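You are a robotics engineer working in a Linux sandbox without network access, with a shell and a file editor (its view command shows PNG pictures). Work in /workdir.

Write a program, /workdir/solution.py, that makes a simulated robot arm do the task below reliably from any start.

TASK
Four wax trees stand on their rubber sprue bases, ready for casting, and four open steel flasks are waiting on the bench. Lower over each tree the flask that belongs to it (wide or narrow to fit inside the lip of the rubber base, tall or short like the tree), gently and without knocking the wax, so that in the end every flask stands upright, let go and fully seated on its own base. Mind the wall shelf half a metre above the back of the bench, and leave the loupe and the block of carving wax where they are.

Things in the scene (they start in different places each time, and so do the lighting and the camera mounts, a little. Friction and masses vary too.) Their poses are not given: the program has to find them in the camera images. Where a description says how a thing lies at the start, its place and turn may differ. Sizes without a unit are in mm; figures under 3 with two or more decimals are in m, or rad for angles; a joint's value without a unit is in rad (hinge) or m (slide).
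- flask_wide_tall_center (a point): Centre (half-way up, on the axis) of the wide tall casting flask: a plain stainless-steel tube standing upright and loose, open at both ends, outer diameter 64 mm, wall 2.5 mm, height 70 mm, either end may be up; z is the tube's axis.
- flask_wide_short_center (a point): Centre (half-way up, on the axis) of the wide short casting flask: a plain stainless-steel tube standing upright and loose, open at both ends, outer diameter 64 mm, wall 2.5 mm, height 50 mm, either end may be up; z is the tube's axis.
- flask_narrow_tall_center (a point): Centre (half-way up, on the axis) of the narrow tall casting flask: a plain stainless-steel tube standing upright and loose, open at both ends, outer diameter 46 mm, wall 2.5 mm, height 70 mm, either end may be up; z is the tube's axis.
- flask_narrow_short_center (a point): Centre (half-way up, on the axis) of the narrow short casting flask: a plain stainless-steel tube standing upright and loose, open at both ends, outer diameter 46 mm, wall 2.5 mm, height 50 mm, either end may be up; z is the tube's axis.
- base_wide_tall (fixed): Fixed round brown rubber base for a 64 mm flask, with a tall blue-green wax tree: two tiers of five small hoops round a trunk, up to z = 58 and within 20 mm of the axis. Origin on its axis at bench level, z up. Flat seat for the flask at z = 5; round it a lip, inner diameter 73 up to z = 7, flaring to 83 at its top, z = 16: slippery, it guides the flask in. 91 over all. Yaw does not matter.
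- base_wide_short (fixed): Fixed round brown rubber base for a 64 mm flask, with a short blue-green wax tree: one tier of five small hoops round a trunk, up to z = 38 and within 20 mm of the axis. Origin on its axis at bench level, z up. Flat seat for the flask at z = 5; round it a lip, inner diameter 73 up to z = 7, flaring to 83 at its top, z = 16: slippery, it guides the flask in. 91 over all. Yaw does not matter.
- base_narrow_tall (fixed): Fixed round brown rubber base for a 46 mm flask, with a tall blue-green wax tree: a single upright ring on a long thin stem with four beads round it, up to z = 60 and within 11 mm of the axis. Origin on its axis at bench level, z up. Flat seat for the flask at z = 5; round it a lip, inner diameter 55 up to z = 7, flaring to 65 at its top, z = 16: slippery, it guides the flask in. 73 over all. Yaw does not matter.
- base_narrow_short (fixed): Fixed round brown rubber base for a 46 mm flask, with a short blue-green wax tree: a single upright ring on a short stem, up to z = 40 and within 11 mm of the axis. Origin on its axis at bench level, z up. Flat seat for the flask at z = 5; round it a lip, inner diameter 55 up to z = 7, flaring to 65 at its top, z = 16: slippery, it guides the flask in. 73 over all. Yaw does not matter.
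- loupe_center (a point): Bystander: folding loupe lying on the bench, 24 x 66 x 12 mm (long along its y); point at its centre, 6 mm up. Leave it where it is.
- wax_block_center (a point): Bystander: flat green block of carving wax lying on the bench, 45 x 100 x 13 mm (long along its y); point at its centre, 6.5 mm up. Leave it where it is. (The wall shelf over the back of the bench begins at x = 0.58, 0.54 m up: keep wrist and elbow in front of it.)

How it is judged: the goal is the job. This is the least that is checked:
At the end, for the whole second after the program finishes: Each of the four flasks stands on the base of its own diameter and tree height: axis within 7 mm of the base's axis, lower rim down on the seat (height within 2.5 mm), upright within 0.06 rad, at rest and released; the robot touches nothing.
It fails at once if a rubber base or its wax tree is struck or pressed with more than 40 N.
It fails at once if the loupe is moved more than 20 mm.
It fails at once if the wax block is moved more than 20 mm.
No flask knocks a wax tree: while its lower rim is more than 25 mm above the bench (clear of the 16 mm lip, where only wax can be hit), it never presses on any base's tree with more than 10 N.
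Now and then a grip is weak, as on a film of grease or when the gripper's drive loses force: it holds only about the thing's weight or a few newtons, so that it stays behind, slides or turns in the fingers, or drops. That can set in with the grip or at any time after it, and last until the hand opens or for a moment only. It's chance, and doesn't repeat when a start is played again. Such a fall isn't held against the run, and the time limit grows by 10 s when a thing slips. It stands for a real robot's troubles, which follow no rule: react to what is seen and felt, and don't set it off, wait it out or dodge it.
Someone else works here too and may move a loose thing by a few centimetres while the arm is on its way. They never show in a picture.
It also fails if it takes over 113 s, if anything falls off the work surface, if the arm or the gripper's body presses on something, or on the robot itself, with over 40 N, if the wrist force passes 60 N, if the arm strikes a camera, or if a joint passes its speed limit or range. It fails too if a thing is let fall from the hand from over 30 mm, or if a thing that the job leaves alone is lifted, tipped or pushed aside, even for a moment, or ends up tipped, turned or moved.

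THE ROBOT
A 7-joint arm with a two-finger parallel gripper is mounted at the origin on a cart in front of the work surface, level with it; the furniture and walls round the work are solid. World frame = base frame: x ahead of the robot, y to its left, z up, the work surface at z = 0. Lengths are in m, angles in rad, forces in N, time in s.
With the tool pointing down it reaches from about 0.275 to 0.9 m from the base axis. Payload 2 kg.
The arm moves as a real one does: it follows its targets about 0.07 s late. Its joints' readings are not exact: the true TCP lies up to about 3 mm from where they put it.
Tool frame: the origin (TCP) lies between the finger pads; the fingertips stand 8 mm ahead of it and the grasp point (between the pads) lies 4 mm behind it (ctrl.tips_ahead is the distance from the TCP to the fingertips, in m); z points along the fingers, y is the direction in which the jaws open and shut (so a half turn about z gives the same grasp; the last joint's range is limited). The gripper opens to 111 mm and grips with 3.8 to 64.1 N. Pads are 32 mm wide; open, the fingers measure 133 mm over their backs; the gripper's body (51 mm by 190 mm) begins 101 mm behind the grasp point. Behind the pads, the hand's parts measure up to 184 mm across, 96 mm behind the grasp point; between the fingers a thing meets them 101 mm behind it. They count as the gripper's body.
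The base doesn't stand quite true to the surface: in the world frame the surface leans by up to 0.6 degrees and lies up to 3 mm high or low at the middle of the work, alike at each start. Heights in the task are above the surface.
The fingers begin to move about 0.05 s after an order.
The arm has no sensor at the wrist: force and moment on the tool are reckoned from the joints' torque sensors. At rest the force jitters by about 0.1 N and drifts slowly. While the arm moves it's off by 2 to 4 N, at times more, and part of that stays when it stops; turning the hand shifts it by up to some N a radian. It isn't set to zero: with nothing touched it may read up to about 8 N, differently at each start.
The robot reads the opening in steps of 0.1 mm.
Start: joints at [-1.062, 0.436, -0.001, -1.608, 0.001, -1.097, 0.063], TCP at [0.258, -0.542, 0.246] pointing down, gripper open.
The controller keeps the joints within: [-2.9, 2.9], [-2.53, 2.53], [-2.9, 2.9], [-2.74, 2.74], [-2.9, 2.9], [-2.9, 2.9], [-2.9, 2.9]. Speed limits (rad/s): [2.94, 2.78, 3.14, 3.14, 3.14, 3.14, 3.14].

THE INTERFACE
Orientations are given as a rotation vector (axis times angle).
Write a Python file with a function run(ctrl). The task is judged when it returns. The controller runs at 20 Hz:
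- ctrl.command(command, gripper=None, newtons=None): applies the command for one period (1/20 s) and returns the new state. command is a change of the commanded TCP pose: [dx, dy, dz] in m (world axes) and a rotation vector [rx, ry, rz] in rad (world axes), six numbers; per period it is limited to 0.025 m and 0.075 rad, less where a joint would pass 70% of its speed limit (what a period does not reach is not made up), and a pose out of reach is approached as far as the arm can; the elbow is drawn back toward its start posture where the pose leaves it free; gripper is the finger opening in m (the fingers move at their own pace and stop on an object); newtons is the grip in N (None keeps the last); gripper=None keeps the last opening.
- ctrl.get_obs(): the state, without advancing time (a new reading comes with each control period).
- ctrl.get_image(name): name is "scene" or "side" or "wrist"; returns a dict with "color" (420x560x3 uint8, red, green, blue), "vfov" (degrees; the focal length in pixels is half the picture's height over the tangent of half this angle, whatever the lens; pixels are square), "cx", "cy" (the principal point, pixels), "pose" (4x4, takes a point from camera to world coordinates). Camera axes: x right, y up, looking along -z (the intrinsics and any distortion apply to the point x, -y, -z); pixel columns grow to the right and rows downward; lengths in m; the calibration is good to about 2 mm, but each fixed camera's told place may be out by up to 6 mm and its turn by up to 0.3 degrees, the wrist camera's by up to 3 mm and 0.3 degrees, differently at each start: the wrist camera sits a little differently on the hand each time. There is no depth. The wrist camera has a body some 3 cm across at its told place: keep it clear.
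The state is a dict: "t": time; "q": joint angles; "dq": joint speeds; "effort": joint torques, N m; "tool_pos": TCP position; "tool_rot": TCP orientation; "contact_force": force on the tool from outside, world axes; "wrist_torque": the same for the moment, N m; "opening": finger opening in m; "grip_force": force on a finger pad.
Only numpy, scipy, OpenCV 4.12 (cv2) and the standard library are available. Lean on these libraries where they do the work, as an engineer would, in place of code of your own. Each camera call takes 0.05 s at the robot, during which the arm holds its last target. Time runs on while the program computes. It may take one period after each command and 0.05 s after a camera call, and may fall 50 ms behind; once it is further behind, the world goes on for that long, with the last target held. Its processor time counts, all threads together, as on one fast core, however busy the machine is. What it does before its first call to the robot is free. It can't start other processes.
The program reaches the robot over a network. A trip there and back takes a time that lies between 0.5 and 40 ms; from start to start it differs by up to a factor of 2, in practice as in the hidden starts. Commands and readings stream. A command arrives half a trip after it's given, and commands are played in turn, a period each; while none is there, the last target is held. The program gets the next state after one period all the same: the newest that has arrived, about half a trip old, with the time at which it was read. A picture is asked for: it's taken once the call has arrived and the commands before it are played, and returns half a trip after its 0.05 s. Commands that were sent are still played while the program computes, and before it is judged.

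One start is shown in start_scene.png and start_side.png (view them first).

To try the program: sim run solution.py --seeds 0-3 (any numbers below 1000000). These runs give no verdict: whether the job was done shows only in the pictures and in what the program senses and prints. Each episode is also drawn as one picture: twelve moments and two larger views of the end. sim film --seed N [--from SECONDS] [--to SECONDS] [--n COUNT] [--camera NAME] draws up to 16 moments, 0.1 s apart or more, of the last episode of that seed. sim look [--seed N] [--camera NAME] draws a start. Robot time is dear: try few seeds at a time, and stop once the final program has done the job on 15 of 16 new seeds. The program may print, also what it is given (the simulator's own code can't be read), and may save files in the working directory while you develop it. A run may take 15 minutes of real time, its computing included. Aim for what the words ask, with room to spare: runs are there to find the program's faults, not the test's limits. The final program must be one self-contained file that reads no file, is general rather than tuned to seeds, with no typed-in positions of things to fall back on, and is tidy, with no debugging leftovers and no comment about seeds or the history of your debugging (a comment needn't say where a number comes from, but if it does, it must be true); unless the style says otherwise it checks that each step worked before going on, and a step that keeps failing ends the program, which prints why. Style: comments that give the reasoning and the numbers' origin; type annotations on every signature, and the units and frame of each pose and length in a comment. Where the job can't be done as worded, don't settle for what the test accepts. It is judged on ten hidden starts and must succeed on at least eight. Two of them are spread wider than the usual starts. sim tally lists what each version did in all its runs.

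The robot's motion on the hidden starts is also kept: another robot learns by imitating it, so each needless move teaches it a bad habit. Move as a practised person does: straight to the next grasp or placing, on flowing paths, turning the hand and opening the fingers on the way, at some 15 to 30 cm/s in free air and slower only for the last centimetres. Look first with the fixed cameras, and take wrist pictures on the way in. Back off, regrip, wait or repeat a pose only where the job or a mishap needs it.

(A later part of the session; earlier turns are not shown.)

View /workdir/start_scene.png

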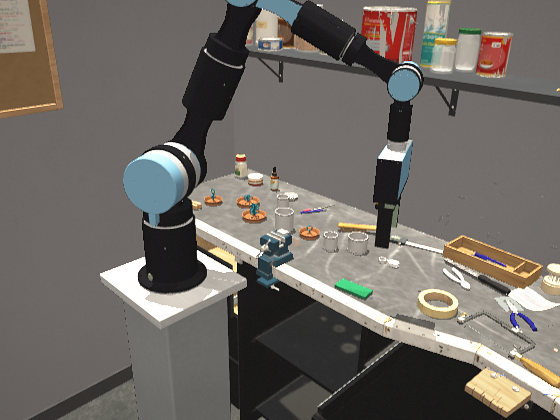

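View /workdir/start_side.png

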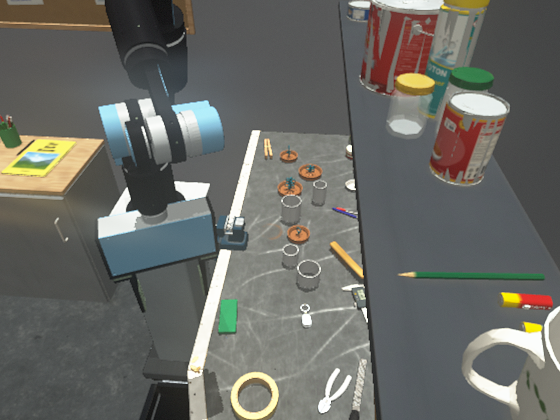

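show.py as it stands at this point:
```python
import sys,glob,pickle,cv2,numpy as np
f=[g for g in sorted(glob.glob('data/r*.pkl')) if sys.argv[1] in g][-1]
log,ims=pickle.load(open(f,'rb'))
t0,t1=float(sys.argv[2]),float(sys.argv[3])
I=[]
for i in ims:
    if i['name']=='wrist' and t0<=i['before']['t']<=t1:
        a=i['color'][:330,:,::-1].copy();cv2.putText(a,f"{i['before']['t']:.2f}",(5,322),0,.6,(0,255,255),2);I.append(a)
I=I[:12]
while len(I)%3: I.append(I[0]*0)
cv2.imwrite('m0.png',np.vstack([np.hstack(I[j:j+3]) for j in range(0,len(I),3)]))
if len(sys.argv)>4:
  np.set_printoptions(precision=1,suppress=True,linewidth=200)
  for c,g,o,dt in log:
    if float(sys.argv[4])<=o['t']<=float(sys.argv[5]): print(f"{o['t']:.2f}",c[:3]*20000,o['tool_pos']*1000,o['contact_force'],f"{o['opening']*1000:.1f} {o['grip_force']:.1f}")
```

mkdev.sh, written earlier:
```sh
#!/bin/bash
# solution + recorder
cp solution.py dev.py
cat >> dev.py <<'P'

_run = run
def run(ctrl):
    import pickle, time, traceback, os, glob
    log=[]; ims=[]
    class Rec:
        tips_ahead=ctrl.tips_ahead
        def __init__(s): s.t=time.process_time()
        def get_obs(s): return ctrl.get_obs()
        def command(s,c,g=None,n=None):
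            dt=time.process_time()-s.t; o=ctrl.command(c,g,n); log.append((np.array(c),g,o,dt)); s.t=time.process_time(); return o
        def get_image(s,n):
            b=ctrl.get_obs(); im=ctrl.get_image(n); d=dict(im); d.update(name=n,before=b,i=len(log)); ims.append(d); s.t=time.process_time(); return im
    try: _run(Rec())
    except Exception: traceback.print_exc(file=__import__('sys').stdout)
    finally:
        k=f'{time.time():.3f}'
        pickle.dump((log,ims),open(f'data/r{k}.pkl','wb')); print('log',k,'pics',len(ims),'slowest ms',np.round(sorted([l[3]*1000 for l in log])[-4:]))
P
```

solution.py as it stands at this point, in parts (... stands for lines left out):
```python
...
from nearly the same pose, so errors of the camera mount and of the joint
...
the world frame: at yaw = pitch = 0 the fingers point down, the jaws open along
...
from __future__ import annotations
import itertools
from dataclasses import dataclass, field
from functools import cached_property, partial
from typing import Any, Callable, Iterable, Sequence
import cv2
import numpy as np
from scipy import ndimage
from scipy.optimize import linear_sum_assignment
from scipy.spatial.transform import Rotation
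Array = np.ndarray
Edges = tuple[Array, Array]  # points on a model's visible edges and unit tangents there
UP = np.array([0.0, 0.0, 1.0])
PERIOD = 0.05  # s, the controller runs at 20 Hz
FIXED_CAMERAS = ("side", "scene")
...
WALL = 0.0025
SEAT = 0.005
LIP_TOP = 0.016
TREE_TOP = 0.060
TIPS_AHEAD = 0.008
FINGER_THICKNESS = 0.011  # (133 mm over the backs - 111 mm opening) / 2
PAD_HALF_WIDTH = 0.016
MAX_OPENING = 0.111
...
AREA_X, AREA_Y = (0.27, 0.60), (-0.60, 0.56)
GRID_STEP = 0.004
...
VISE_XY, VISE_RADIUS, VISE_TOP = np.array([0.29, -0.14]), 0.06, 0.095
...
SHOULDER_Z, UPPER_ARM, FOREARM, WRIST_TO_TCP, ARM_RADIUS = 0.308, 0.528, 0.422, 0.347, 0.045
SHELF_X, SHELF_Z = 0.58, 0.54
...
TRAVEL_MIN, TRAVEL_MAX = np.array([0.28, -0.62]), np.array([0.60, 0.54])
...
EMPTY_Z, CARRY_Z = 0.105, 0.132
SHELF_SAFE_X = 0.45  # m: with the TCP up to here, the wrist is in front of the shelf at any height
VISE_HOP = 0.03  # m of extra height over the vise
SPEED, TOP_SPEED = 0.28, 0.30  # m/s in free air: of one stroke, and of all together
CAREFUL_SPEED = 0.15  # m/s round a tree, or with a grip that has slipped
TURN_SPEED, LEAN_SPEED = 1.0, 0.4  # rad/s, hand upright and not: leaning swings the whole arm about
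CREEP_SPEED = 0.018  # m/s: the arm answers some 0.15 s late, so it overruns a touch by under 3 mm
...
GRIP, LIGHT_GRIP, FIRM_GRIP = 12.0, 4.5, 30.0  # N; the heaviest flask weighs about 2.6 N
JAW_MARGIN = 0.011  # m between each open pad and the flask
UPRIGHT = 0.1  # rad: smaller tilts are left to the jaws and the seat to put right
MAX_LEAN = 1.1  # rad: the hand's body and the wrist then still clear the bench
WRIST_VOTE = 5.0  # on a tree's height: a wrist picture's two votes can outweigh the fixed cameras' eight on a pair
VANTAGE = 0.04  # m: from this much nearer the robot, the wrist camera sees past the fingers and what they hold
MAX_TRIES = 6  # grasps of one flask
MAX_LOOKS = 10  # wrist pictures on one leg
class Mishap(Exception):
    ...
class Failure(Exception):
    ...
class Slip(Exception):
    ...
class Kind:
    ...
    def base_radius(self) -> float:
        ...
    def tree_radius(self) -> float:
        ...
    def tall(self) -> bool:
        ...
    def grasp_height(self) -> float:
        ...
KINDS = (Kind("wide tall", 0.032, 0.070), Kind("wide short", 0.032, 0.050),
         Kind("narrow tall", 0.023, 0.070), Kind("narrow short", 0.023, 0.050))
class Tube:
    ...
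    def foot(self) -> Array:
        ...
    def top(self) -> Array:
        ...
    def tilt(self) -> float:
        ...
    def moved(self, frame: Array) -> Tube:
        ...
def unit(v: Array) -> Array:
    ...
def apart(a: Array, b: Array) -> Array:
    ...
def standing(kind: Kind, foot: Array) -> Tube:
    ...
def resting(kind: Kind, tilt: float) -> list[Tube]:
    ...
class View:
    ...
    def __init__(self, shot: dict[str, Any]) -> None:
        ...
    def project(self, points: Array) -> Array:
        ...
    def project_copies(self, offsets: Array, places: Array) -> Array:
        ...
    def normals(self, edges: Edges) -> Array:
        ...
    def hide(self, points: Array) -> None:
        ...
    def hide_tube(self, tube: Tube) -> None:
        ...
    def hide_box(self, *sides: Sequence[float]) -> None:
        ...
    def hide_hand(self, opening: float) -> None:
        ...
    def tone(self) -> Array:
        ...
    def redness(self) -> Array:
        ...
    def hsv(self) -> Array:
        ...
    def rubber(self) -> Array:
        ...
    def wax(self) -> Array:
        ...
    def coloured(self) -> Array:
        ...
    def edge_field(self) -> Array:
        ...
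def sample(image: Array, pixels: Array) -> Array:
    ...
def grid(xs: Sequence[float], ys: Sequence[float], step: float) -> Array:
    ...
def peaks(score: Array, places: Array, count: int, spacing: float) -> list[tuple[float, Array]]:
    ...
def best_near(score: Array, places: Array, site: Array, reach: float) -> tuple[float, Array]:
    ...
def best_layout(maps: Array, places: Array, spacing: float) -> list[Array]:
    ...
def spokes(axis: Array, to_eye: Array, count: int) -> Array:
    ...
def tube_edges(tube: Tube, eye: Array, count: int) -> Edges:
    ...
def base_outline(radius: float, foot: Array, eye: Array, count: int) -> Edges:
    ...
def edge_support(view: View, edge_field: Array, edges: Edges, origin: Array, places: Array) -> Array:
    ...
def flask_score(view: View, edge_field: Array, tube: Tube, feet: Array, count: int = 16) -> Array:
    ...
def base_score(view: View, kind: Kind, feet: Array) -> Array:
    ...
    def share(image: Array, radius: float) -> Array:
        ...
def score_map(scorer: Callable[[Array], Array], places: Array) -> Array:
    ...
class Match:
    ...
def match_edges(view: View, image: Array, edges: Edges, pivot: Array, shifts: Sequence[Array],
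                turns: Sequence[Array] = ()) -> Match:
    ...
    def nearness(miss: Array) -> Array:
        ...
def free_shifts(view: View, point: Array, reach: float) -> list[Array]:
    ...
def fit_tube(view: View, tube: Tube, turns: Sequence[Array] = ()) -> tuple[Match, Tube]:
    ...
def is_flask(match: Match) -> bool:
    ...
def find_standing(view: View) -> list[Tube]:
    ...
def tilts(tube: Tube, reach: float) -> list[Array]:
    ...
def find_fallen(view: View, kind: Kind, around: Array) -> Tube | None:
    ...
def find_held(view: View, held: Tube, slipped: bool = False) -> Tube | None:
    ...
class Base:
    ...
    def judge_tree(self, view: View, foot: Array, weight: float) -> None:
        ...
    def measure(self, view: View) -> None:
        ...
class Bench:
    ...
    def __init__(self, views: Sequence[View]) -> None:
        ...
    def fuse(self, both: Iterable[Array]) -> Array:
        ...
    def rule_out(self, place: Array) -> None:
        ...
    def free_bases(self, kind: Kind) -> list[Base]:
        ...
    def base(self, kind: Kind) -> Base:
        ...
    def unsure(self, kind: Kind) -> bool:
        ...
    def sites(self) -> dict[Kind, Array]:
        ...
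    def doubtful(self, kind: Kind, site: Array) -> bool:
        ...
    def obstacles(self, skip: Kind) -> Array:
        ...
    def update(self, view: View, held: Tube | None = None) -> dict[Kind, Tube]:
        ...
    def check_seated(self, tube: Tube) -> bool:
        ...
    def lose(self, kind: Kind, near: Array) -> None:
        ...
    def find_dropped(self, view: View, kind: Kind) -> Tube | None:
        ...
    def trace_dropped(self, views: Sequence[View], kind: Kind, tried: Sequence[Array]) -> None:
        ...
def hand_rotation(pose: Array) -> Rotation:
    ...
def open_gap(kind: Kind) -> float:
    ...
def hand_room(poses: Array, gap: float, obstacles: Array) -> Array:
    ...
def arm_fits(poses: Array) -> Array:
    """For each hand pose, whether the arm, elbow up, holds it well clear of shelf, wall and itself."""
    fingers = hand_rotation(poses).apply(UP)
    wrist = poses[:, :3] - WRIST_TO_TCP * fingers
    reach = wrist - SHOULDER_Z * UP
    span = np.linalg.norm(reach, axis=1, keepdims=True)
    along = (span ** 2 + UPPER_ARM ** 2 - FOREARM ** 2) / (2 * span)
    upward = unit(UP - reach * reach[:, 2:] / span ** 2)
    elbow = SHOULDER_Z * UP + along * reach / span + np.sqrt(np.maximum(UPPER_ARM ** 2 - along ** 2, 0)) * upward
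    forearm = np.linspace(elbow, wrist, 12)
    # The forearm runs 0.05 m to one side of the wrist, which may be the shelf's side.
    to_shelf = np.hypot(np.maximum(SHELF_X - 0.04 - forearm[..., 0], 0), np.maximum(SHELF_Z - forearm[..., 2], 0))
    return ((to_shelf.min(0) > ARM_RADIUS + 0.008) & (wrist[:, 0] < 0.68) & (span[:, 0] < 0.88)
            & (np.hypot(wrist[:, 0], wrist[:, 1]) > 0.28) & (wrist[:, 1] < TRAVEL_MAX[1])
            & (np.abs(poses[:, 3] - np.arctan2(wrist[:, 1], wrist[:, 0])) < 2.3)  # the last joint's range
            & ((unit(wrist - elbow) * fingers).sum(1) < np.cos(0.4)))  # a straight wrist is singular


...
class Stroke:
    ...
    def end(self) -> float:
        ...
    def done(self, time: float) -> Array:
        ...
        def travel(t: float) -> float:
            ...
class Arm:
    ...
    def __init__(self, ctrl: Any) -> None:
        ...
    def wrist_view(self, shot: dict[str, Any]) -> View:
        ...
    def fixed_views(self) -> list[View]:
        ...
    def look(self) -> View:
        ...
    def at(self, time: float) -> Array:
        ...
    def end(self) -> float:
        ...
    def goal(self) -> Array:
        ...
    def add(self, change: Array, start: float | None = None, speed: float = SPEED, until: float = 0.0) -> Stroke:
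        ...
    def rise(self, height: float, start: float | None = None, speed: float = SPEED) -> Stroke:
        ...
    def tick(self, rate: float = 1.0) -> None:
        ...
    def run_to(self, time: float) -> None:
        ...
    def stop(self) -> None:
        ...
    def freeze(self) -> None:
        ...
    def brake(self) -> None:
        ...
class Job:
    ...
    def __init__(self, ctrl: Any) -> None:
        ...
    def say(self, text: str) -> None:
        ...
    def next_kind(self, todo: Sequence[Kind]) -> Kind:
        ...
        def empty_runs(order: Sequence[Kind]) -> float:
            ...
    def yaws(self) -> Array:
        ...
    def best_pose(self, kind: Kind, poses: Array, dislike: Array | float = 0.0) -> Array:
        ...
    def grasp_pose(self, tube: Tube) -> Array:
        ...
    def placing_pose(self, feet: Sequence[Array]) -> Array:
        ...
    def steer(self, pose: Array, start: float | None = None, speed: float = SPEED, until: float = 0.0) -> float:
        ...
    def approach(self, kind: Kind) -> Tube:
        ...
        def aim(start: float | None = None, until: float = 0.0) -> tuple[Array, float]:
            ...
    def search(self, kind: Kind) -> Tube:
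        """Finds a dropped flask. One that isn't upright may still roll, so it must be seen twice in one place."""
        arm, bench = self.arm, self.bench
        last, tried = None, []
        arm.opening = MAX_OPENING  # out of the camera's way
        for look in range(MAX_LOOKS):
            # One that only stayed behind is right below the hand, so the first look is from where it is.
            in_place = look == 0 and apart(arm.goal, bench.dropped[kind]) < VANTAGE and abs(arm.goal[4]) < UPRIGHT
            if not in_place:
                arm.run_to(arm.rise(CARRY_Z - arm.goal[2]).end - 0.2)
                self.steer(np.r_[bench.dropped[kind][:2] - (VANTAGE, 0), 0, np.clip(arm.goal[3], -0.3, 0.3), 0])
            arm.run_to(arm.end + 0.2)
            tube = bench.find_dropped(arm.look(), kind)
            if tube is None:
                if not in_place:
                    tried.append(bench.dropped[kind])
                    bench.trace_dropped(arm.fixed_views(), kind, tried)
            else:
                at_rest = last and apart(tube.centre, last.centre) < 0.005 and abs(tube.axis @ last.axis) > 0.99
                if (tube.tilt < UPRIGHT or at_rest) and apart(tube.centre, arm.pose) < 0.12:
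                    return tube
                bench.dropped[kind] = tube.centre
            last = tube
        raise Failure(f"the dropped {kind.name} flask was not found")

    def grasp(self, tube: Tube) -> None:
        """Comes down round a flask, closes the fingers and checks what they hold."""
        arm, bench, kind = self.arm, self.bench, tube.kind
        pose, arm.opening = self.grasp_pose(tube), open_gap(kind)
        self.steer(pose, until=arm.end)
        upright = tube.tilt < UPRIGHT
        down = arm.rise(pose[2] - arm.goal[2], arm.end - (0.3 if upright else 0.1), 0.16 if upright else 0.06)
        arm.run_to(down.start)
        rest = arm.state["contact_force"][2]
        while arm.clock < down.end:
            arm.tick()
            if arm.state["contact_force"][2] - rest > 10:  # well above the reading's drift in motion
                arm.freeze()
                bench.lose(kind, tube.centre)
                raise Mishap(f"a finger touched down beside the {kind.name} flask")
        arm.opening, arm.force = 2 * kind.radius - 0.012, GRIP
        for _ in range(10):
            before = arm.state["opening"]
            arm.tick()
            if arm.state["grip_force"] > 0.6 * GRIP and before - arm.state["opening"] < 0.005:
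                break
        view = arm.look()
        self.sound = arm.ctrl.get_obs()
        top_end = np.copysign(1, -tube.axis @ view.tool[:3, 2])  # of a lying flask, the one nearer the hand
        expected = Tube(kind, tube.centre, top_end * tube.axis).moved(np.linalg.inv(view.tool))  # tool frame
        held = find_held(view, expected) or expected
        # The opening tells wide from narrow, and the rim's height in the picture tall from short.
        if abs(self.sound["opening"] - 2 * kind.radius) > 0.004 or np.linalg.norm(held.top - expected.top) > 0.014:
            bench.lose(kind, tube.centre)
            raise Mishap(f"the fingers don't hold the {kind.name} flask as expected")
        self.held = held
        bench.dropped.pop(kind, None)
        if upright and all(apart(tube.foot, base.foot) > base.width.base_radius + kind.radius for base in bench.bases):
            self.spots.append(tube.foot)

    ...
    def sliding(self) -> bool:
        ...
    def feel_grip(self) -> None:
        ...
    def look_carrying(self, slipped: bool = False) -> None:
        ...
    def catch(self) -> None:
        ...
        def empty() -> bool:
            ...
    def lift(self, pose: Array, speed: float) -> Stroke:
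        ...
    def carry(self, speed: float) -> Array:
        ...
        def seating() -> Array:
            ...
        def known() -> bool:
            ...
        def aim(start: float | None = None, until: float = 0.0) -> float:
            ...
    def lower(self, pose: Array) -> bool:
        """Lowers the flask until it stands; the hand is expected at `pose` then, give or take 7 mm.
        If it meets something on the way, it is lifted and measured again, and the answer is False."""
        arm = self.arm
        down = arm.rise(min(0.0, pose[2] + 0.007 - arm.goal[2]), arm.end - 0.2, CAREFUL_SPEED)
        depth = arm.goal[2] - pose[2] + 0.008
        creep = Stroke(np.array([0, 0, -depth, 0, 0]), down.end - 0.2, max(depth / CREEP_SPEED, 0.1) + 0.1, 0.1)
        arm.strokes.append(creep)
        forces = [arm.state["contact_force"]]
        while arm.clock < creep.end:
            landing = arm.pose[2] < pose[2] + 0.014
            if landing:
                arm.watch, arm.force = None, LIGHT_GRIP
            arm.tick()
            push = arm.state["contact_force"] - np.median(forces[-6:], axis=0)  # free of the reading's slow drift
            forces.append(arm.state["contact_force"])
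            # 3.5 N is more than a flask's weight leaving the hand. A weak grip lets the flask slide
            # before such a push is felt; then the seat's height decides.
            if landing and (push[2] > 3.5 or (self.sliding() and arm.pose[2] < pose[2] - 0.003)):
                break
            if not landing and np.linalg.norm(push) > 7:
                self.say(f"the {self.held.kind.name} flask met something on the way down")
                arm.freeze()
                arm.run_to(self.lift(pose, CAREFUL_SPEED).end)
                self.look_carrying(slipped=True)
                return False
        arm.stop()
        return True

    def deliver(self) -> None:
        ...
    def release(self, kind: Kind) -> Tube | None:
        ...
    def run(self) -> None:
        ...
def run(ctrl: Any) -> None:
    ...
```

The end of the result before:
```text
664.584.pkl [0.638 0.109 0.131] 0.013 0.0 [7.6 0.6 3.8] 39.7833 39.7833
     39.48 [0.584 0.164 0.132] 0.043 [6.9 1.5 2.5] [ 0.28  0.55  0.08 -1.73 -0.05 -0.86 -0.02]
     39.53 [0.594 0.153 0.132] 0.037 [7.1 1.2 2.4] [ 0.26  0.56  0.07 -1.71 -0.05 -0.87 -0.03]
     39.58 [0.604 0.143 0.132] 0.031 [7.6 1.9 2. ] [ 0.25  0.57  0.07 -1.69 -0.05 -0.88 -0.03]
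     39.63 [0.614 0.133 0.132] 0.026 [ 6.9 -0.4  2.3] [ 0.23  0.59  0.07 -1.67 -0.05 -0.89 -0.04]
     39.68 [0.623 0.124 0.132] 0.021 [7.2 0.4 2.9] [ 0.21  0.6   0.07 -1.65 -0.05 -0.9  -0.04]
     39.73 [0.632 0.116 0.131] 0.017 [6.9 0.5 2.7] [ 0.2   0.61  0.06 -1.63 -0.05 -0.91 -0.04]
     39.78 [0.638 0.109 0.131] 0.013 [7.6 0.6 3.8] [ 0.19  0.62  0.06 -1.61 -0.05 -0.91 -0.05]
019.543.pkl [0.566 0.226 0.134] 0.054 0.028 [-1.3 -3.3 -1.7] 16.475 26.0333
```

```bash
cd /workdir && python3 - <<'P'
s=open('solution.py').read()
def rep(a,b):
    global s
    assert s.count(a)==1,(s.count(a),a)
    s=s.replace(a,b)
rep('''    forearm = np.linspace(elbow, wrist, 12)
    # The forearm runs 0.05 m to one side of the wrist, which may be the shelf's side.
    to_shelf = np.hypot(np.maximum(SHELF_X - 0.04 - forearm[..., 0], 0), np.maximum(SHELF_Z - forearm[..., 2], 0))
''','''    # The wrist joint sticks out some 0.05 m to either side, which may be the shelf's side.
    parts = np.array([*np.linspace(elbow, wrist, 12), wrist + (0.05, 0, 0)])
    to_shelf = np.hypot(np.maximum(SHELF_X - parts[..., 0], 0), np.maximum(SHELF_Z - parts[..., 2], 0))
''')
open('solution.py','w').write(s)
P
python3 t15.py; cat >> t15.py <<'P'
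bad=0
for n in range(300):
    j=Job.__new__(Job);j.arm=A();j.bench=B();k=KINDS[n%4];a=rng.choice([-1,1])*rng.uniform(.1,.2)
    j.held=Tube(k,np.array([0,0,.008]),np.array([np.sin(a),0,-np.cos(a)]))
    foot=np.array([rng.uniform(.42,.54),rng.uniform(-.4,.51),.005]);j.arm.goal=np.r_[foot[:2],.132,-.3,0]
    try: j.placing_pose([foot])
    except Mishap: bad+=1;print(foot,a)
print('askew placings without room',bad)
P
python3 t15.py | tail -30
```

```text
Counter({'upright after 1': 218, 'upright after 2': 75, 'never': 5, 'no room step 2 place': 1, 'no room step 1 place': 1})
Counter({'upright after 1': 218, 'upright after 2': 75, 'never': 5, 'no room step 2 place': 1, 'no room step 1 place': 1})
askew placings without room 0
```

```bash
cd /workdir && ./mkdev.sh 3 && python3 - <<'P'
s=open('dev.py').read()
s=s.replace("            if tube is None:\n                if not in_place","            self.say(f'search at {np.round(arm.pose, 3)}: {tube and (np.round(tube.centre, 3), np.round(tube.axis, 2))}')\n            if tube is None:\n                if not in_place")
s=s.replace("        self.held = held\n","        self.held = held\n        self.say(f'holding {np.round(held.axis,2)} pose {np.round(pose,3)}')\n")
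s=s.replace("_st.update(left=1,","_st.update(left=2,").replace("np.hypot(c[0],c[1])>.008","np.hypot(c[0],c[1])>.011")
open('dev.py','w').write(s)
P
sim run dev.py --seeds 52-54 | grep -v drawn
```

```text
seed 52: ran (92.91 s, 9.78 s of it while the program computed)
  peaks (forces smoothed over 0.04 s; joint_speed as a share of its limit): {'wrist_N': 8.02, 'joint_speed': 0.4}
  printed:
      3.0 s  holding [ 0.  0. -1.] pose [ 0.545 -0.382  0.038 -0.3    0.   ]
    INJECT 3.87 [ 0.533 -0.368  0.131]
      4.0 s  the narrow tall flask is slipping
      4.2 s  the narrow tall flask has left the fingers
      5.0 s  search at [ 0.493 -0.318  0.132 -0.3    0.   ]: (array([ 0.444, -0.318,  0.023]), array([-0.97,  0.25,  0.03]))
      7.6 s  search at [ 0.404 -0.318  0.132 -0.3    0.   ]: (array([ 0.444, -0.318,  0.022]), array([ 0.97, -0.25,  0.06]))
     13.4 s  holding [ 0.83  0.   -0.55] pose [ 0.458 -0.321  0.031 -0.257  0.53 ]
     23.5 s  search at [ 0.504 -0.382  0.132  0.1    0.   ]: (array([ 0.561, -0.377,  0.025]), array([-0.99, -0.11,  0.02]))
     25.7 s  search at [ 0.521 -0.377  0.132  0.1    0.   ]: (array([ 0.561, -0.377,  0.024]), array([-0.99, -0.11,  0.03]))
     32.3 s  holding [-0.55 -0.   -0.84] pose [ 0.555 -0.378  0.024  0.109 -0.77 ]
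     42.8 s  holding [ 0.  0. -1.] pose [ 0.542 -0.386  0.038  0.3    0.   ]
     45.7 s  the narrow tall flask is seated, 0.8 mm off its base's axis
     47.9 s  holding [ 0.  0. -1.] pose [ 0.387 -0.37   0.028  0.3    0.   ]
    INJECT 49.97 [ 0.443 -0.024  0.133]
     50.1 s  the narrow short flask is slipping
     50.3 s  the narrow short flask has left the fingers
     51.1 s  search at [0.456 0.046 0.132 0.3   0.   ]: (array([0.436, 0.082, 0.023]), array([0.13, 0.98, 0.14]))
     53.3 s  search at [0.396 0.082 0.132 0.3   0.   ]: (array([0.436, 0.081, 0.02 ]), array([0.1 , 0.99, 0.05]))
     60.7 s  holding [ 0.72 -0.   -0.69] pose [0.437 0.09  0.025 1.474 0.759]
     71.2 s  holding [ 0.  0. -1.] pose [ 0.385 -0.367  0.028  0.3    0.   ]
    INJECT 72.73 [ 0.415 -0.172  0.132]
     72.8 s  the narrow short flask is slipping
     73.0 s  the narrow short flask has left the fingers
     73.8 s  search at [ 0.427 -0.103  0.132  0.3    0.   ]: (array([ 0.422, -0.125,  0.021]), array([ 0.  , -0.01,  1.  ]))
     75.2 s  holding [ 0.    0.01 -1.  ] pose [ 0.422 -0.125  0.03   0.3    0.   ]
     78.9 s  the narrow short flask is seated, 0.8 mm off its base's axis
     81.5 s  holding [ 0. -0. -1.] pose [0.464 0.002 0.038 0.3   0.   ]
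     84.3 s  the wide tall flask is seated, 1.0 mm off its base's axis
     86.8 s  holding [ 0. -0. -1.] pose [ 0.539 -0.062  0.032  0.3    0.   ]
     90.9 s  the wide short flask is seated, 0.7 mm off its base's axis
    log 1799218996.220 pics 38 slowest ms [1491. 1550. 1632. 1746.]
seed 53: ran (69.45 s, 7.51 s of it while the program computed)
  peaks (forces smoothed over 0.04 s; joint_speed as a share of its limit): {'wrist_N': 8.1, 'joint_speed': 0.27}
  printed:
      3.0 s  holding [ 0. -0. -1.] pose [ 0.548 -0.425  0.031 -0.3    0.   ]
    INJECT 4.4 [ 0.544 -0.25   0.132]
      4.5 s  the narrow short flask is slipping
      4.7 s  the narrow short flask has left the fingers
      5.5 s  search at [ 0.543 -0.182  0.132 -0.3    0.   ]: (array([ 0.536, -0.2  ,  0.023]), array([-0.01, -0.02,  1.  ]))
      7.1 s  holding [-0.01  0.02 -1.  ] pose [ 0.536 -0.2    0.032 -0.1    0.   ]
    INJECT 9.81 [0.529 0.32  0.133]
      9.9 s  the narrow short flask is slipping
     10.1 s  the narrow short flask has left the fingers
     10.9 s  search at [ 0.524  0.383  0.132 -0.1    0.   ]: (array([0.525, 0.321, 0.018]), array([-0.17,  0.99,  0.02]))
     13.5 s  search at [ 0.485  0.321  0.132 -0.1    0.   ]: (array([0.526, 0.323, 0.029]), array([-0.19,  0.98,  0.02]))
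     21.1 s  holding [-0.84 -0.   -0.54] pose [ 0.524  0.332  0.029 -1.382 -0.544]
     34.1 s  holding [ 0. -0. -1.] pose [ 0.548 -0.425  0.031 -0.3    0.   ]
    INJECT 35.33 [ 0.544 -0.307  0.132]
     35.4 s  the narrow short flask is slipping
     35.6 s  the narrow short flask has left the fingers
     37.7 s  holding [ 0. -0. -1.] pose [ 0.47  -0.241  0.038 -0.3    0.   ]
     41.7 s  the wide tall flask is seated, 1.3 mm off its base's axis
     44.5 s  holding [ 0. -0. -1.] pose [ 0.519 -0.027  0.032 -0.3    0.   ]
     47.2 s  the wide short flask is seated, 1.2 mm off its base's axis
     49.2 s  holding [ 0. -0. -1.] pose [ 0.541  0.189  0.041 -0.3    0.   ]
     53.3 s  the narrow tall flask is seated, 0.5 mm off its base's axis
     55.1 s  search at [ 0.502 -0.239  0.132 -0.3    0.   ]: (array([ 0.543, -0.256,  0.02 ]), array([ 0.13, -0.09,  0.99]))
     57.8 s  search at [ 0.503 -0.256  0.132 -0.3    0.   ]: (array([ 0.544, -0.256,  0.024]), array([ 0.14, -0.1 ,  0.98]))
     62.7 s  holding [-0.09  0.   -1.  ] pose [ 0.545 -0.257  0.033 -0.649  0.087]
     67.4 s  the narrow short flask is seated, 0.7 mm off its base's axis
    log 1799218939.361 pics 33 slowest ms [1600. 1651. 1659. 1921.]
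seed 54: stopped at 133.01 s: out of time (133.01 s, 29.01 s of it while the program computed)
  peaks (forces smoothed over 0.04 s; joint_speed as a share of its limit): {'wrist_N': 19.83, 'joint_speed': 0.52}; upsets: ['flask_wide_tall was moved 30 mm at 95.8 s']
  printed:
      2.9 s  holding [ 0.  0. -1.] pose [ 0.491 -0.365  0.035 -0.3    0.   ]
    INJECT 4.88 [ 0.436 -0.024  0.132]
      5.0 s  the narrow short flask is slipping
      5.2 s  the narrow short flask has left the fingers
      6.0 s  search at [ 0.426  0.045  0.132 -0.3    0.   ]: None
      8.3 s  search at [ 0.386  0.045  0.132 -0.3    0.   ]: None
     11.7 s  search at [ 0.28   0.13   0.132 -0.3    0.   ]: (array([0.315, 0.131, 0.018]), array([ 0.14, -0.99,  0.04]))
     14.1 s  search at [ 0.28   0.131  0.132 -0.3    0.   ]: (array([0.315, 0.131, 0.019]), array([ 0.15, -0.99,  0.05]))
     21.5 s  holding [ 0.69 -0.   -0.72] pose [ 0.317  0.122  0.024 -1.424  0.76 ]
     32.3 s  holding [ 0. -0. -1.] pose [ 0.49  -0.362  0.03  -0.3    0.   ]
    INJECT 34.18 [ 0.444 -0.066  0.132]
     34.3 s  the narrow short flask is slipping
     34.5 s  the narrow short flask has left the fingers
     35.3 s  search at [ 0.435  0.002  0.132 -0.3    0.   ]: (array([ 0.374, -0.026,  0.018]), array([ 0.88, -0.47,  0.03]))
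     37.9 s  search at [ 0.334 -0.026  0.132 -0.3    0.   ]: (array([ 0.375, -0.025,  0.021]), array([ 0.87, -0.5 ,  0.03]))
     44.4 s  holding [ 0.7   0.   -0.72] pose [ 0.383 -0.03   0.029 -0.519  0.77 ]
     55.2 s  holding [ 0.  0. -1.] pose [ 0.505 -0.218  0.033 -0.1    0.   ]
    INJECT 56.84 [0.472 0.011 0.132]
     56.9 s  the wide short flask is slipping
     57.1 s  the wide short flask has left the fingers
     57.9 s  search at [ 0.463  0.079  0.132 -0.1    0.   ]: None
     60.2 s  search at [ 0.423  0.079  0.132 -0.1    0.   ]: (array([0.393, 0.019, 0.033]), array([-0.88,  0.47,  0.01]))
     63.2 s  search at [ 0.353  0.019  0.132 -0.1    0.   ]: (array([0.392, 0.019, 0.031]), array([ 0.89, -0.46,  0.02]))
     68.9 s  a finger touched down beside the wide short flask
     71.8 s  search at [ 0.352  0.019  0.132 -0.3    0.   ]: (array([0.393, 0.02 , 0.028]), array([ 0.89, -0.46,  0.03]))
     74.1 s  search at [ 0.353  0.02   0.132 -0.3    0.   ]: (array([0.393, 0.02 , 0.027]), array([ 0.89, -0.45,  0.03]))
     80.6 s  holding [ 0.71  0.   -0.7 ] pose [ 0.401  0.016  0.028 -0.471  0.77 ]
     91.3 s  holding [ 0.  0. -1.] pose [ 0.505 -0.216  0.032  0.3    0.   ]
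     94.9 s  the wide short flask is seated, 0.5 mm off its base's axis
     97.7 s  holding [ 0. -0. -1.] pose [0.485 0.323 0.039 0.3   0.   ]
    101.1 s  the wide tall flask is seated, 0.9 mm off its base's axis
    103.4 s  holding [ 0.  0. -1.] pose [ 0.532 -0.077  0.038  0.3    0.   ]
    106.0 s  the narrow tall flask is seated, 1.4 mm off its base's axis
    108.1 s  search at [ 0.446 -0.365  0.132  0.3    0.   ]: None
    111.2 s  search at [ 0.386 -0.41   0.132  0.3    0.   ]: None
    116.1 s  search at [0.446 0.086 0.132 0.3   0.   ]: None
    119.3 s  search at [0.318 0.006 0.132 0.3   0.   ]: (array([ 0.356, -0.045,  0.017]), array([-0.69,  0.72,  0.03]))
    122.3 s  search at [ 0.316 -0.045  0.132  0.3    0.   ]: (array([ 0.356, -0.042,  0.027]), array([-0.7 ,  0.72,  0.05]))
    129.4 s  holding [ 0.87  0.   -0.5 ] pose [ 0.363 -0.048  0.031 -0.799  0.566]
    log 1799219093.685 pics 53 slowest ms [1578. 1599. 1600. 1656.]
3 run
```

```bash
cd /workdir && python3 show.py 996.220 13 24 19 21.6; cp m0.png m1.png; echo; python3 show.py 093.685 44 54 50.5 52.9; python3 -c "
import cv2,numpy as np
cv2.imwrite('m2.png',np.vstack([cv2.imread('m1.png'),cv2.imread('m0.png')]))"; sim film --seed 54 --from 50 --to 54 --n 9 --camera side
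```

View /workdir/m2.png

```text
19.02 [   0.     0.  -149.5] [ 538.2 -384.    87.6] [ 3.4 -0.1 -2.9] 46.6 4.5
19.07 [   0.     0.  -141.3] [ 538.2 -383.8   80. ] [ 3.4 -0.7 -3.4] 46.6 4.5
19.12 [   0.     0.  -121.1] [ 538.2 -383.6   72.7] [ 3.7 -1.  -3.3] 46.6 4.5
19.17 [  0.    0.  -92.6] [ 538.1 -383.2   66. ] [ 3.3 -1.2 -3.4] 46.6 4.5
19.22 [  0.    0.  -67.2] [ 538.1 -382.8   60.6] [ 3.4 -1.4 -3.2] 46.6 4.5
19.27 [  0.    0.  -48.3] [ 538.1 -382.5   56.6] [ 3.5 -1.2 -3.3] 46.6 4.5
19.32 [  0.    0.  -28.2] [ 538.2 -382.8   54.1] [ 3.3 -1.5 -3.4] 46.6 4.5
19.37 [  0.    0.  -18.8] [ 538.2 -383.4   52.7] [ 3.3 -1.6 -3.1] 46.6 4.5
19.42 [  0.   0. -18.] [ 538.1 -384.    52.1] [ 3.2 -1.3 -3.1] 46.6 4.5
19.47 [  0.   0. -18.] [ 538.  -384.6   51.7] [ 3.3 -1.2 -3. ] 46.6 4.5
19.52 [  0.   0. -18.] [ 537.8 -385.    51.2] [ 3.1 -0.9 -3. ] 46.6 4.5
19.57 [  0.   0. -18.] [ 537.6 -385.3   50.4] [ 3.4 -1.1 -3. ] 46.6 4.5
19.62 [  0.   0. -18.] [ 537.5 -385.4   49.4] [ 3.6 -1.2 -3.3] 46.6 4.5
19.67 [  0.   0. -18.] [ 537.5 -385.2   48.3] [ 3.3 -0.8 -3.3] 46.6 4.5
19.72 [  0.   0. -18.] [ 537.4 -385.    47.1] [ 2.9 -1.  -2.8] 46.6 4.5
19.77 [  0.   0. -18.] [ 537.5 -384.8   46. ] [ 2.9 -1.6 -2.6] 46.6 4.5
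19.82 [  0.   0. -18.] [ 537.5 -384.6   45. ] [ 2.8 -2.  -1.4] 46.6 4.5
19.87 [  0.   0. -18.] [ 537.6 -384.5   44.1] [ 2.8 -2.  -0.5] 46.6 4.5
19.92 [  0.   0. -18.] [ 537.8 -384.4   43.3] [ 2.6 -1.7 -0.6] 46.6 4.5
19.97 [  0.   0. -18.] [ 537.8 -384.4   42.4] [ 2.5 -1.7 -0.7] 46.6 4.5
20.02 [  0.    0.  -17.1] [ 537.8 -384.5   41.5] [ 2.4 -1.4 -0.2] 46.6 4.5
20.07 [ 0.   0.  -7.3] [ 537.7 -384.5   40.5] [ 2.3 -1.4 -0.5] 46.6 4.5
20.12 [ 0.   0.  -0.2] [ 537.6 -384.4   39.8] [ 2.1 -1.4 -0.6] 46.6 4.5
20.17 [0. 0. 0.] [ 537.6 -384.3   39.5] [ 2.3 -1.2 -0.4] 46.6 4.5
20.22 [0. 0. 0.] [ 537.7 -384.1   39.4] [ 2.9 -1.  -1. ] 52.9 0.0
20.27 [0. 0. 0.] [ 537.7 -383.9   39.4] [ 3.  -1.  -1.1] 62.2 0.0
20.37 [-0.1  0.   3.1] [ 537.7 -383.8   39.4] [ 2.9 -1.  -0.8] 67.3 0.0
20.42 [-0.8  0.  21.2] [ 537.7 -384.    39.6] [ 2.8 -1.3 -1.4] 74.1 0.0
20.47 [-2.   0.1 54.6] [ 537.6 -384.1   40.2] [ 2.7 -0.9 -1.7] 85.9 0.0
20.52 [-3.7  0.2 97.9] [ 537.3 -384.2   41.7] [ 2.4 -1.2 -2.4] 99.3 0.0
20.57 [ -5.8   0.3 144.4] [ 536.8 -383.7   45.1] [ 2.5 -1.1 -3.4] 106.9 0.0
20.62 [ -7.9   0.4 186.7] [ 536.1 -383.3   50.7] [ 2.2 -1.2 -3.8] 109.6 0.0
20.67 [ -9.9   0.5 218.1] [ 535.4 -383.1   58.9] [ 1.3 -0.8 -4. ] 110.5 0.0
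20.72 [-11.6   0.6 233.7] [ 535.  -382.6   69.6] [ 2.1 -0.8 -4.2] 110.8 0.0
20.77 [-12.9   0.7 231. ] [ 534.7 -382.1   81.9] [ 1.6 -1.2 -2.8] 110.9 0.0
20.82 [-13.6   0.7 210.4] [ 534.2 -382.3   94.4] [ 2.8 -1.4 -2.9] 111.0 0.0
20.87 [-13.7   0.7 175.3] [ 533.5 -383.2  106.4] [ 3.4 -1.  -2.1] 111.0 0.0
20.92 [-13.7   0.7 131. ] [ 532.9 -384.3  117. ] [ 3.2 -1.5 -1.4] 111.0 0.0
20.97 [-13.7   0.7  84.7] [ 532.1 -385.3  125.4] [ 3.1 -0.4 -1.9] 111.0 0.0
21.02 [-13.7   0.7  43.6] [ 531.4 -386.   131.2] [ 2.2 -0.6 -1.6] 111.0 0.0
21.07 [-13.7   0.7  14.2] [ 530.7 -386.4  134.4] [ 1.7 -0.9 -1.6] 111.0 0.0
21.12 [-13.7   0.7   1.1] [ 529.9 -386.3  135.5] [ 1.9 -0.4 -2.3] 111.0 0.0
21.17 [-13.7   0.7   0. ] [ 529.1 -385.8  135.1] [ 1.9 -0.3 -2.6] 111.0 0.0
21.22 [-13.7   0.7   0. ] [ 528.4 -385.2  134.2] [ 1.9 -0.8 -2.9] 111.0 0.0
21.27 [-13.7   0.7   0. ] [ 527.7 -384.6  133.4] [ 2.  -1.  -2.7] 111.0 0.0
21.32 [-13.7   0.7   0. ] [ 527.1 -384.2  133. ] [ 2.4 -1.  -2.5] 111.0 0.0
21.37 [-13.7   0.7   0. ] [ 526.5 -383.9  132.9] [ 1.9 -1.4 -2.7] 111.0 0.0
21.42 [-13.7   0.7   0. ] [ 525.9 -383.8  133. ] [ 2.2 -1.1 -2.9] 111.0 0.0
21.47 [-13.7   0.7   0. ] [ 525.4 -383.7  133.1] [ 2.6 -0.9 -2.9] 111.0 0.0
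21.52 [-13.7   0.7   0. ] [ 524.8 -383.6  133.2] [ 2.7 -1.  -3.4] 111.0 0.0
21.57 [-13.7   0.7   0. ] [ 524.2 -383.5  133.3] [ 2.4 -0.9 -3.4] 111.0 0.0

50.53 [  0.    0.  -27.4] [ 483.7 -360.9   37.4] [ 2.6 -4.   4.5] 34.0 0.0
50.58 [  0.    0.  -18.8] [ 483.7 -361.5   36.4] [ 2.8 -4.   4.8] 34.0 0.0
50.63 [  0.   0. -18.] [ 483.5 -362.3   35.9] [ 2.8 -3.6  4.8] 34.0 0.0
50.68 [  0.   0. -18.] [ 483.3 -363.    35.4] [ 2.6 -3.7  5. ] 34.0 0.0
50.73 [  0.   0. -18.] [ 483.1 -363.7   34.8] [ 3.1 -3.5  4.6] 34.0 0.0
50.78 [  0.   0. -18.] [ 482.8 -364.2   34.2] [ 3.  -3.4  4.9] 34.0 0.0
50.83 [  0.   0. -18.] [ 482.6 -364.6   33.5] [ 3.3 -3.4  4.6] 34.0 0.0
50.88 [  0.   0. -18.] [ 482.5 -364.8   32.7] [ 2.9 -3.1  4.8] 34.0 0.0
50.93 [  0.   0. -18.] [ 482.5 -364.8   31.7] [ 3.1 -3.3  4.8] 34.0 0.0
50.98 [  0.   0. -18.] [ 482.5 -364.6   30.7] [ 2.7 -3.4  4.3] 34.0 0.0
51.03 [0. 0. 0.] [ 482.5 -364.3   29.6] [ 2.6 -3.6  4.5] 34.0 0.0
51.08 [0. 0. 0.] [ 482.5 -363.9   28.8] [ 2.9 -3.5  4.2] 40.3 0.0
51.13 [0. 0. 0.] [ 482.6 -363.5   28.3] [ 2.6 -3.2  4.1] 52.0 0.0
51.18 [0. 0. 0.] [ 482.7 -363.2   28.1] [ 2.7 -3.4  4.2] 62.2 0.0
51.28 [0.  0.  2.9] [ 482.6 -363.2   28.2] [ 2.7 -3.5  4.3] 67.3 0.0
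51.33 [ 0.   0.  20.1] [ 482.7 -363.3   28.5] [ 3.1 -3.5  4.3] 67.7 0.0
51.38 [ 0.   0.  52.1] [ 482.8 -363.5   29.3] [ 3.1 -3.5  3.4] 68.0 0.0
51.43 [ 0.   0.  94.3] [ 482.7 -363.5   31. ] [ 3.6 -3.1  3.3] 68.0 0.0
51.48 [  0.    0.  140.8] [ 482.2 -362.8   34. ] [ 3.4 -3.5  2.3] 68.0 0.0
51.53 [  0.   0. 185.] [ 481.9 -362.    39.7] [ 3.1 -4.3  2. ] 68.0 0.0
51.58 [  0.    0.  220.7] [ 482.1 -361.4   48.1] [ 3.2 -4.4  1.6] 68.0 0.0
51.63 [  0.    0.  242.8] [ 482.5 -361.2   58.9] [ 3.5 -3.9  1.5] 68.0 0.0
51.68 [  0.    0.  248.2] [ 482.8 -361.4   71.4] [ 3.  -3.4  2.6] 68.0 0.0
51.73 [  0.    0.  236.1] [ 483.1 -361.9   84.6] [ 4.2 -3.3  2.9] 68.0 0.0
51.78 [  0.    0.  208.3] [ 483.2 -362.7   97.7] [ 3.1 -4.4  3.2] 68.0 0.0
51.83 [  0.3   1.6 168.7] [ 483.2 -363.7  109.6] [ 3.9 -4.6  4.1] 68.0 0.0
51.88 [  1.1   6.5 122.8] [ 483.  -364.5  119.5] [ 3.9 -5.3  3.7] 68.0 0.0
51.93 [ 2.5 14.5 77.2] [ 482.3 -364.9  126.7] [ 3.4 -4.6  4.4] 68.0 0.0
51.98 [ 4.2 24.8 38.3] [ 481.6 -364.7  131.1] [ 3.3 -4.   4.1] 68.0 0.0
52.03 [ 6.2 36.3 11.6] [ 481.1 -364.   133.1] [ 3.  -4.6  4. ] 68.0 0.0
52.08 [ 8.2 48.   0.7] [ 481.2 -362.4  133.2] [ 3.4 -4.9  3.8] 74.3 0.0
52.13 [10.  58.6  0. ] [ 481.5 -359.7  132.2] [ 3.3 -5.1  3.1] 81.9 0.0
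52.18 [11.5 67.2  0. ] [ 481.9 -356.2  131. ] [ 3.3 -4.9  3.3] 84.5 0.0
52.23 [12.4 73.   0. ] [ 482.6 -352.2  130.3] [ 2.4 -4.2  2.4] 85.5 0.0
52.28 [12.8 75.3  0. ] [ 483.5 -348.2  130.2] [ 2.9 -5.   3. ] 85.8 0.0
52.33 [12.9 75.4  0. ] [ 484.5 -344.3  130.5] [ 3.  -4.6  3.7] 85.9 0.0
52.38 [12.9 75.4  0. ] [ 485.5 -340.5  131.1] [ 2.3 -4.5  3.5] 86.0 0.0
52.43 [12.9 75.4  0. ] [ 486.4 -336.7  131.5] [ 2.9 -4.3  4. ] 86.0 0.0
52.48 [12.9 75.4  0. ] [ 487.2 -333.   131.9] [ 3.2 -4.3  3.3] 86.0 0.0
52.53 [12.9 75.4  0. ] [ 487.9 -329.2  132. ] [ 4.  -5.6  2.9] 86.0 0.0
52.58 [12.9 75.4  0. ] [ 488.6 -325.3  132.1] [ 3.8 -5.1  2.5] 86.0 0.0
52.63 [12.9 75.4  0. ] [ 489.2 -321.5  132.1] [ 3.8 -5.   3.1] 86.0 0.0
52.68 [12.9 75.4  0. ] [ 489.9 -317.6  132.1] [ 3.1 -4.7  3.8] 86.0 0.0
52.73 [12.9 75.4  0. ] [ 490.7 -313.6  132. ] [ 4.  -4.1  3.5] 86.0 0.0
52.78 [12.9 75.4  0. ] [ 491.4 -309.6  132. ] [ 3.5 -4.1  3.1] 86.0 0.0
52.83 [12.9 75.4  0. ] [ 492.2 -305.5  131.9] [ 3.6 -4.2  2.4] 86.0 0.0
52.88 [12.9 75.4  0. ] [ 493.  -301.5  132.1] [ 3.5 -3.6  2.7] 86.0 0.0
picture: /workdir/pics/part_1_54.png
```

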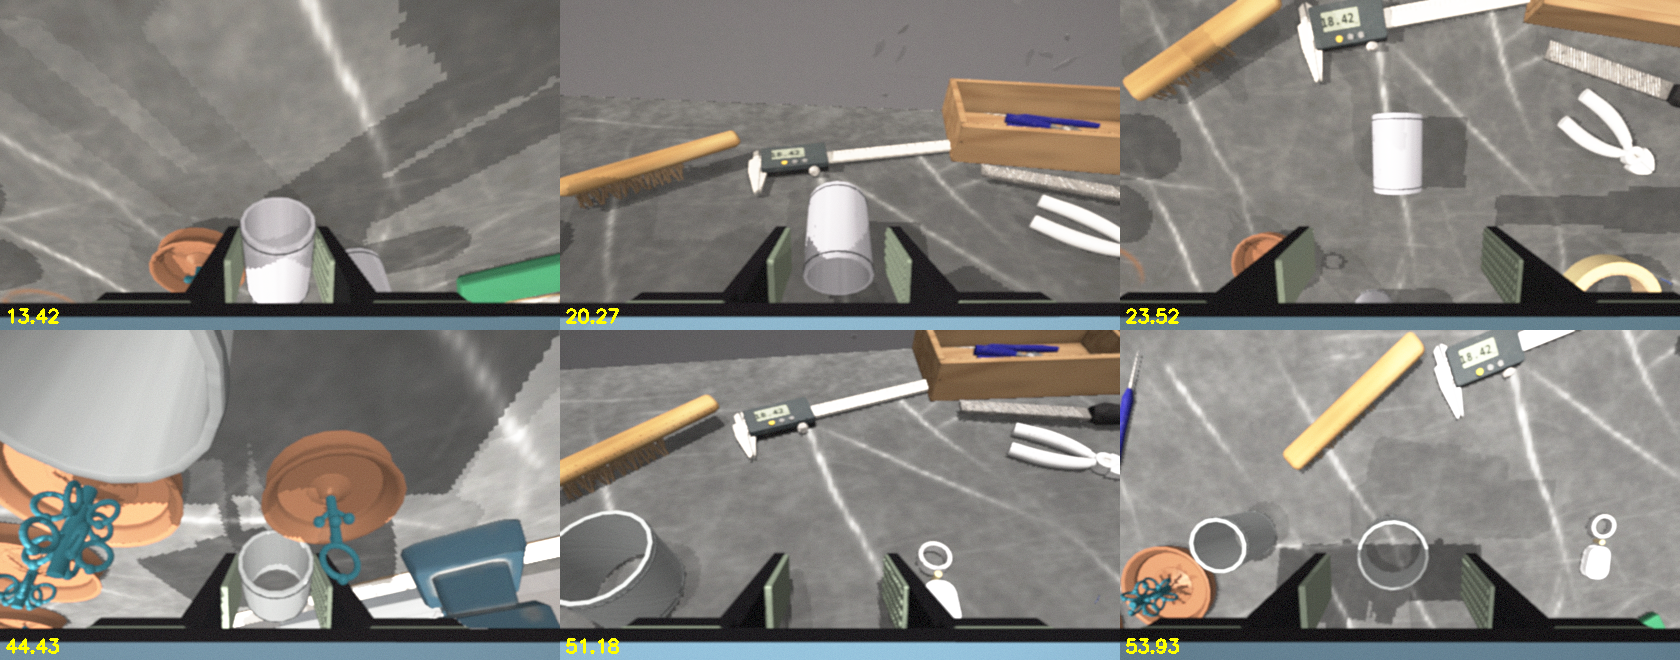

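```bash
cd /workdir && python3 - <<'P'
s=open('solution.py').read()
a="            landing = arm.pose[2] < pose[2] + 0.014\n"
assert s.count(a)==1
s=s.replace(a,"            landing = arm.clock >= down.start and arm.pose[2] < pose[2] + 0.014\n")
open('solution.py','w').write(s)
P
./mkdev.sh 2 && python3 - <<'P'
s=open('dev.py').read()
s=s.replace("            if tube is None:\n                if not in_place","            self.say(f'search at {np.round(arm.pose, 3)}: {tube and (np.round(tube.centre, 3), np.round(tube.axis, 2))}')\n            if tube is None:\n                if not in_place")
s=s.replace("        self.held = held\n","        self.held = held\n        self.say(f'holding {np.round(held.axis,2)} pose {np.round(pose,3)}')\n")
s=s.replace("_st.update(left=1,","_st.update(left=2,").replace("np.hypot(c[0],c[1])>.008","np.hypot(c[0],c[1])>.011")
open('dev.py','w').write(s)
P
sim run dev.py --seeds 52,54 | grep -v drawn
```

```text
seed 52: ran (102.75 s, 14.42 s of it while the program computed)
  peaks (forces smoothed over 0.04 s; joint_speed as a share of its limit): {'wrist_N': 8.15, 'joint_speed': 0.3}
  printed:
      3.0 s  holding [ 0.  0. -1.] pose [ 0.545 -0.382  0.038 -0.3    0.   ]
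    INJECT 4.1 [ 0.492 -0.318  0.131]
      4.2 s  the narrow tall flask is slipping
      4.4 s  the narrow tall flask has left the fingers
      5.2 s  search at [ 0.452 -0.267  0.132 -0.3    0.   ]: (array([ 0.515, -0.318,  0.023]), array([-0.78,  0.62,  0.09]))
      7.7 s  search at [ 0.475 -0.318  0.132 -0.3    0.   ]: (array([ 0.515, -0.319,  0.024]), array([-0.79,  0.62,  0.04]))
     12.7 s  holding [-1.   -0.   -0.04] pose [ 0.51  -0.315  0.024 -0.664 -0.   ]
     17.3 s  search at [ 0.544 -0.375  0.105 -1.571 -0.039]: (array([ 0.545, -0.382,  0.021]), array([-0.  , -1.  ,  0.02]))
     20.9 s  search at [ 0.505 -0.382  0.132 -0.3    0.   ]: (array([ 0.543, -0.382,  0.024]), array([0.01, 1.  , 0.03]))
     27.4 s  holding [ 1.   -0.   -0.03] pose [ 0.543 -0.376  0.024  1.563  0.   ]
     30.8 s  search at [ 0.545 -0.373  0.105  1.571  0.026]: (array([ 0.544, -0.383,  0.021]), array([-0.  , -1.  ,  0.01]))
     34.3 s  search at [ 0.504 -0.383  0.132  0.3    0.   ]: (array([ 0.544, -0.38 ,  0.021]), array([0.01, 1.  , 0.1 ]))
     42.2 s  holding [ 0.82 -0.   -0.57] pose [ 0.544 -0.374  0.022  1.564  0.516]
     52.7 s  holding [ 0.  0. -1.] pose [ 0.388 -0.369  0.03   0.3    0.   ]
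    INJECT 53.6 [ 0.393 -0.337  0.134]
     53.7 s  the narrow short flask is slipping
     53.9 s  the narrow short flask has left the fingers
     54.7 s  search at [ 0.404 -0.268  0.132  0.3    0.   ]: None
     56.8 s  search at [ 0.364 -0.268  0.132  0.3    0.   ]: (array([ 0.363, -0.362,  0.018]), array([0.98, 0.2 , 0.04]))
     59.6 s  search at [ 0.323 -0.362  0.132  0.3    0.   ]: (array([ 0.363, -0.363,  0.019]), array([0.98, 0.2 , 0.04]))
     66.2 s  holding [ 0.69  0.   -0.72] pose [ 0.371 -0.361  0.023  0.202  0.768]
     76.8 s  holding [ 0.  0. -1.] pose [ 0.386 -0.368  0.029  0.2    0.   ]
     81.5 s  the narrow short flask is seated, 0.7 mm off its base's axis
     84.0 s  holding [ 0. -0. -1.] pose [0.464 0.001 0.039 0.2   0.   ]
     86.8 s  the wide tall flask is seated, 1.0 mm off its base's axis
     89.3 s  holding [ 0. -0. -1.] pose [ 0.539 -0.061  0.032  0.2    0.   ]
     93.3 s  the wide short flask is seated, 0.8 mm off its base's axis
     97.8 s  holding [ 0.  0. -1.] pose [ 0.543 -0.379  0.037  0.2    0.   ]
    100.7 s  the narrow tall flask is seated, 1.2 mm off its base's axis
    log 1799219308.444 pics 42 slowest ms [1458. 1469. 1499. 1737.]
seed 54: ran (53.51 s, 5.14 s of it while the program computed)
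  peaks (forces smoothed over 0.04 s; joint_speed as a share of its limit): {'wrist_N': 7.48, 'joint_speed': 0.3}; upsets: ['flask_wide_tall was moved 30 mm at 33.4 s']
  printed:
      2.9 s  holding [ 0.  0. -1.] pose [ 0.491 -0.364  0.032 -0.3    0.   ]
    INJECT 4.28 [ 0.463 -0.192  0.132]
      4.4 s  the narrow short flask is slipping
      4.6 s  the narrow short flask has left the fingers
      5.4 s  search at [ 0.453 -0.124  0.132 -0.3    0.   ]: (array([ 0.451, -0.138,  0.023]), array([-0.01, -0.01,  1.  ]))
      6.7 s  holding [-0.01  0.01 -1.  ] pose [ 0.451 -0.138  0.032 -0.3    0.   ]
    INJECT 7.79 [ 0.438 -0.05   0.133]
      7.9 s  the narrow short flask is slipping
      8.1 s  the narrow short flask has left the fingers
      8.9 s  search at [ 0.428  0.02   0.132 -0.3    0.   ]: None
     11.1 s  search at [ 0.388  0.02   0.132 -0.3    0.   ]: (array([0.343, 0.069, 0.019]), array([-0.94, -0.33,  0.02]))
     14.0 s  search at [ 0.303  0.069  0.132 -0.3    0.   ]: (array([0.344, 0.069, 0.021]), array([0.94, 0.32, 0.07]))
     20.4 s  holding [ 0.68  0.   -0.73] pose [0.352 0.072 0.026 0.329 0.752]
     30.5 s  holding [ 0.  0. -1.] pose [ 0.491 -0.361  0.028  0.3    0.   ]
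     35.2 s  the narrow short flask is seated, 1.5 mm off its base's axis
     37.3 s  holding [-0.01 -0.   -1.  ] pose [0.487 0.323 0.041 0.3   0.   ]
     40.6 s  the wide tall flask is seated, 0.4 mm off its base's axis
     42.9 s  holding [ 0. -0. -1.] pose [ 0.532 -0.077  0.038  0.3    0.   ]
     45.6 s  the narrow tall flask is seated, 1.4 mm off its base's axis
     47.9 s  holding [-0.01  0.   -1.  ] pose [ 0.506 -0.219  0.034  0.3    0.   ]
     51.5 s  the wide short flask is seated, 0.3 mm off its base's axis
    log 1799219275.818 pics 29 slowest ms [ 284. 1284. 1388. 1471.]
2 run
```

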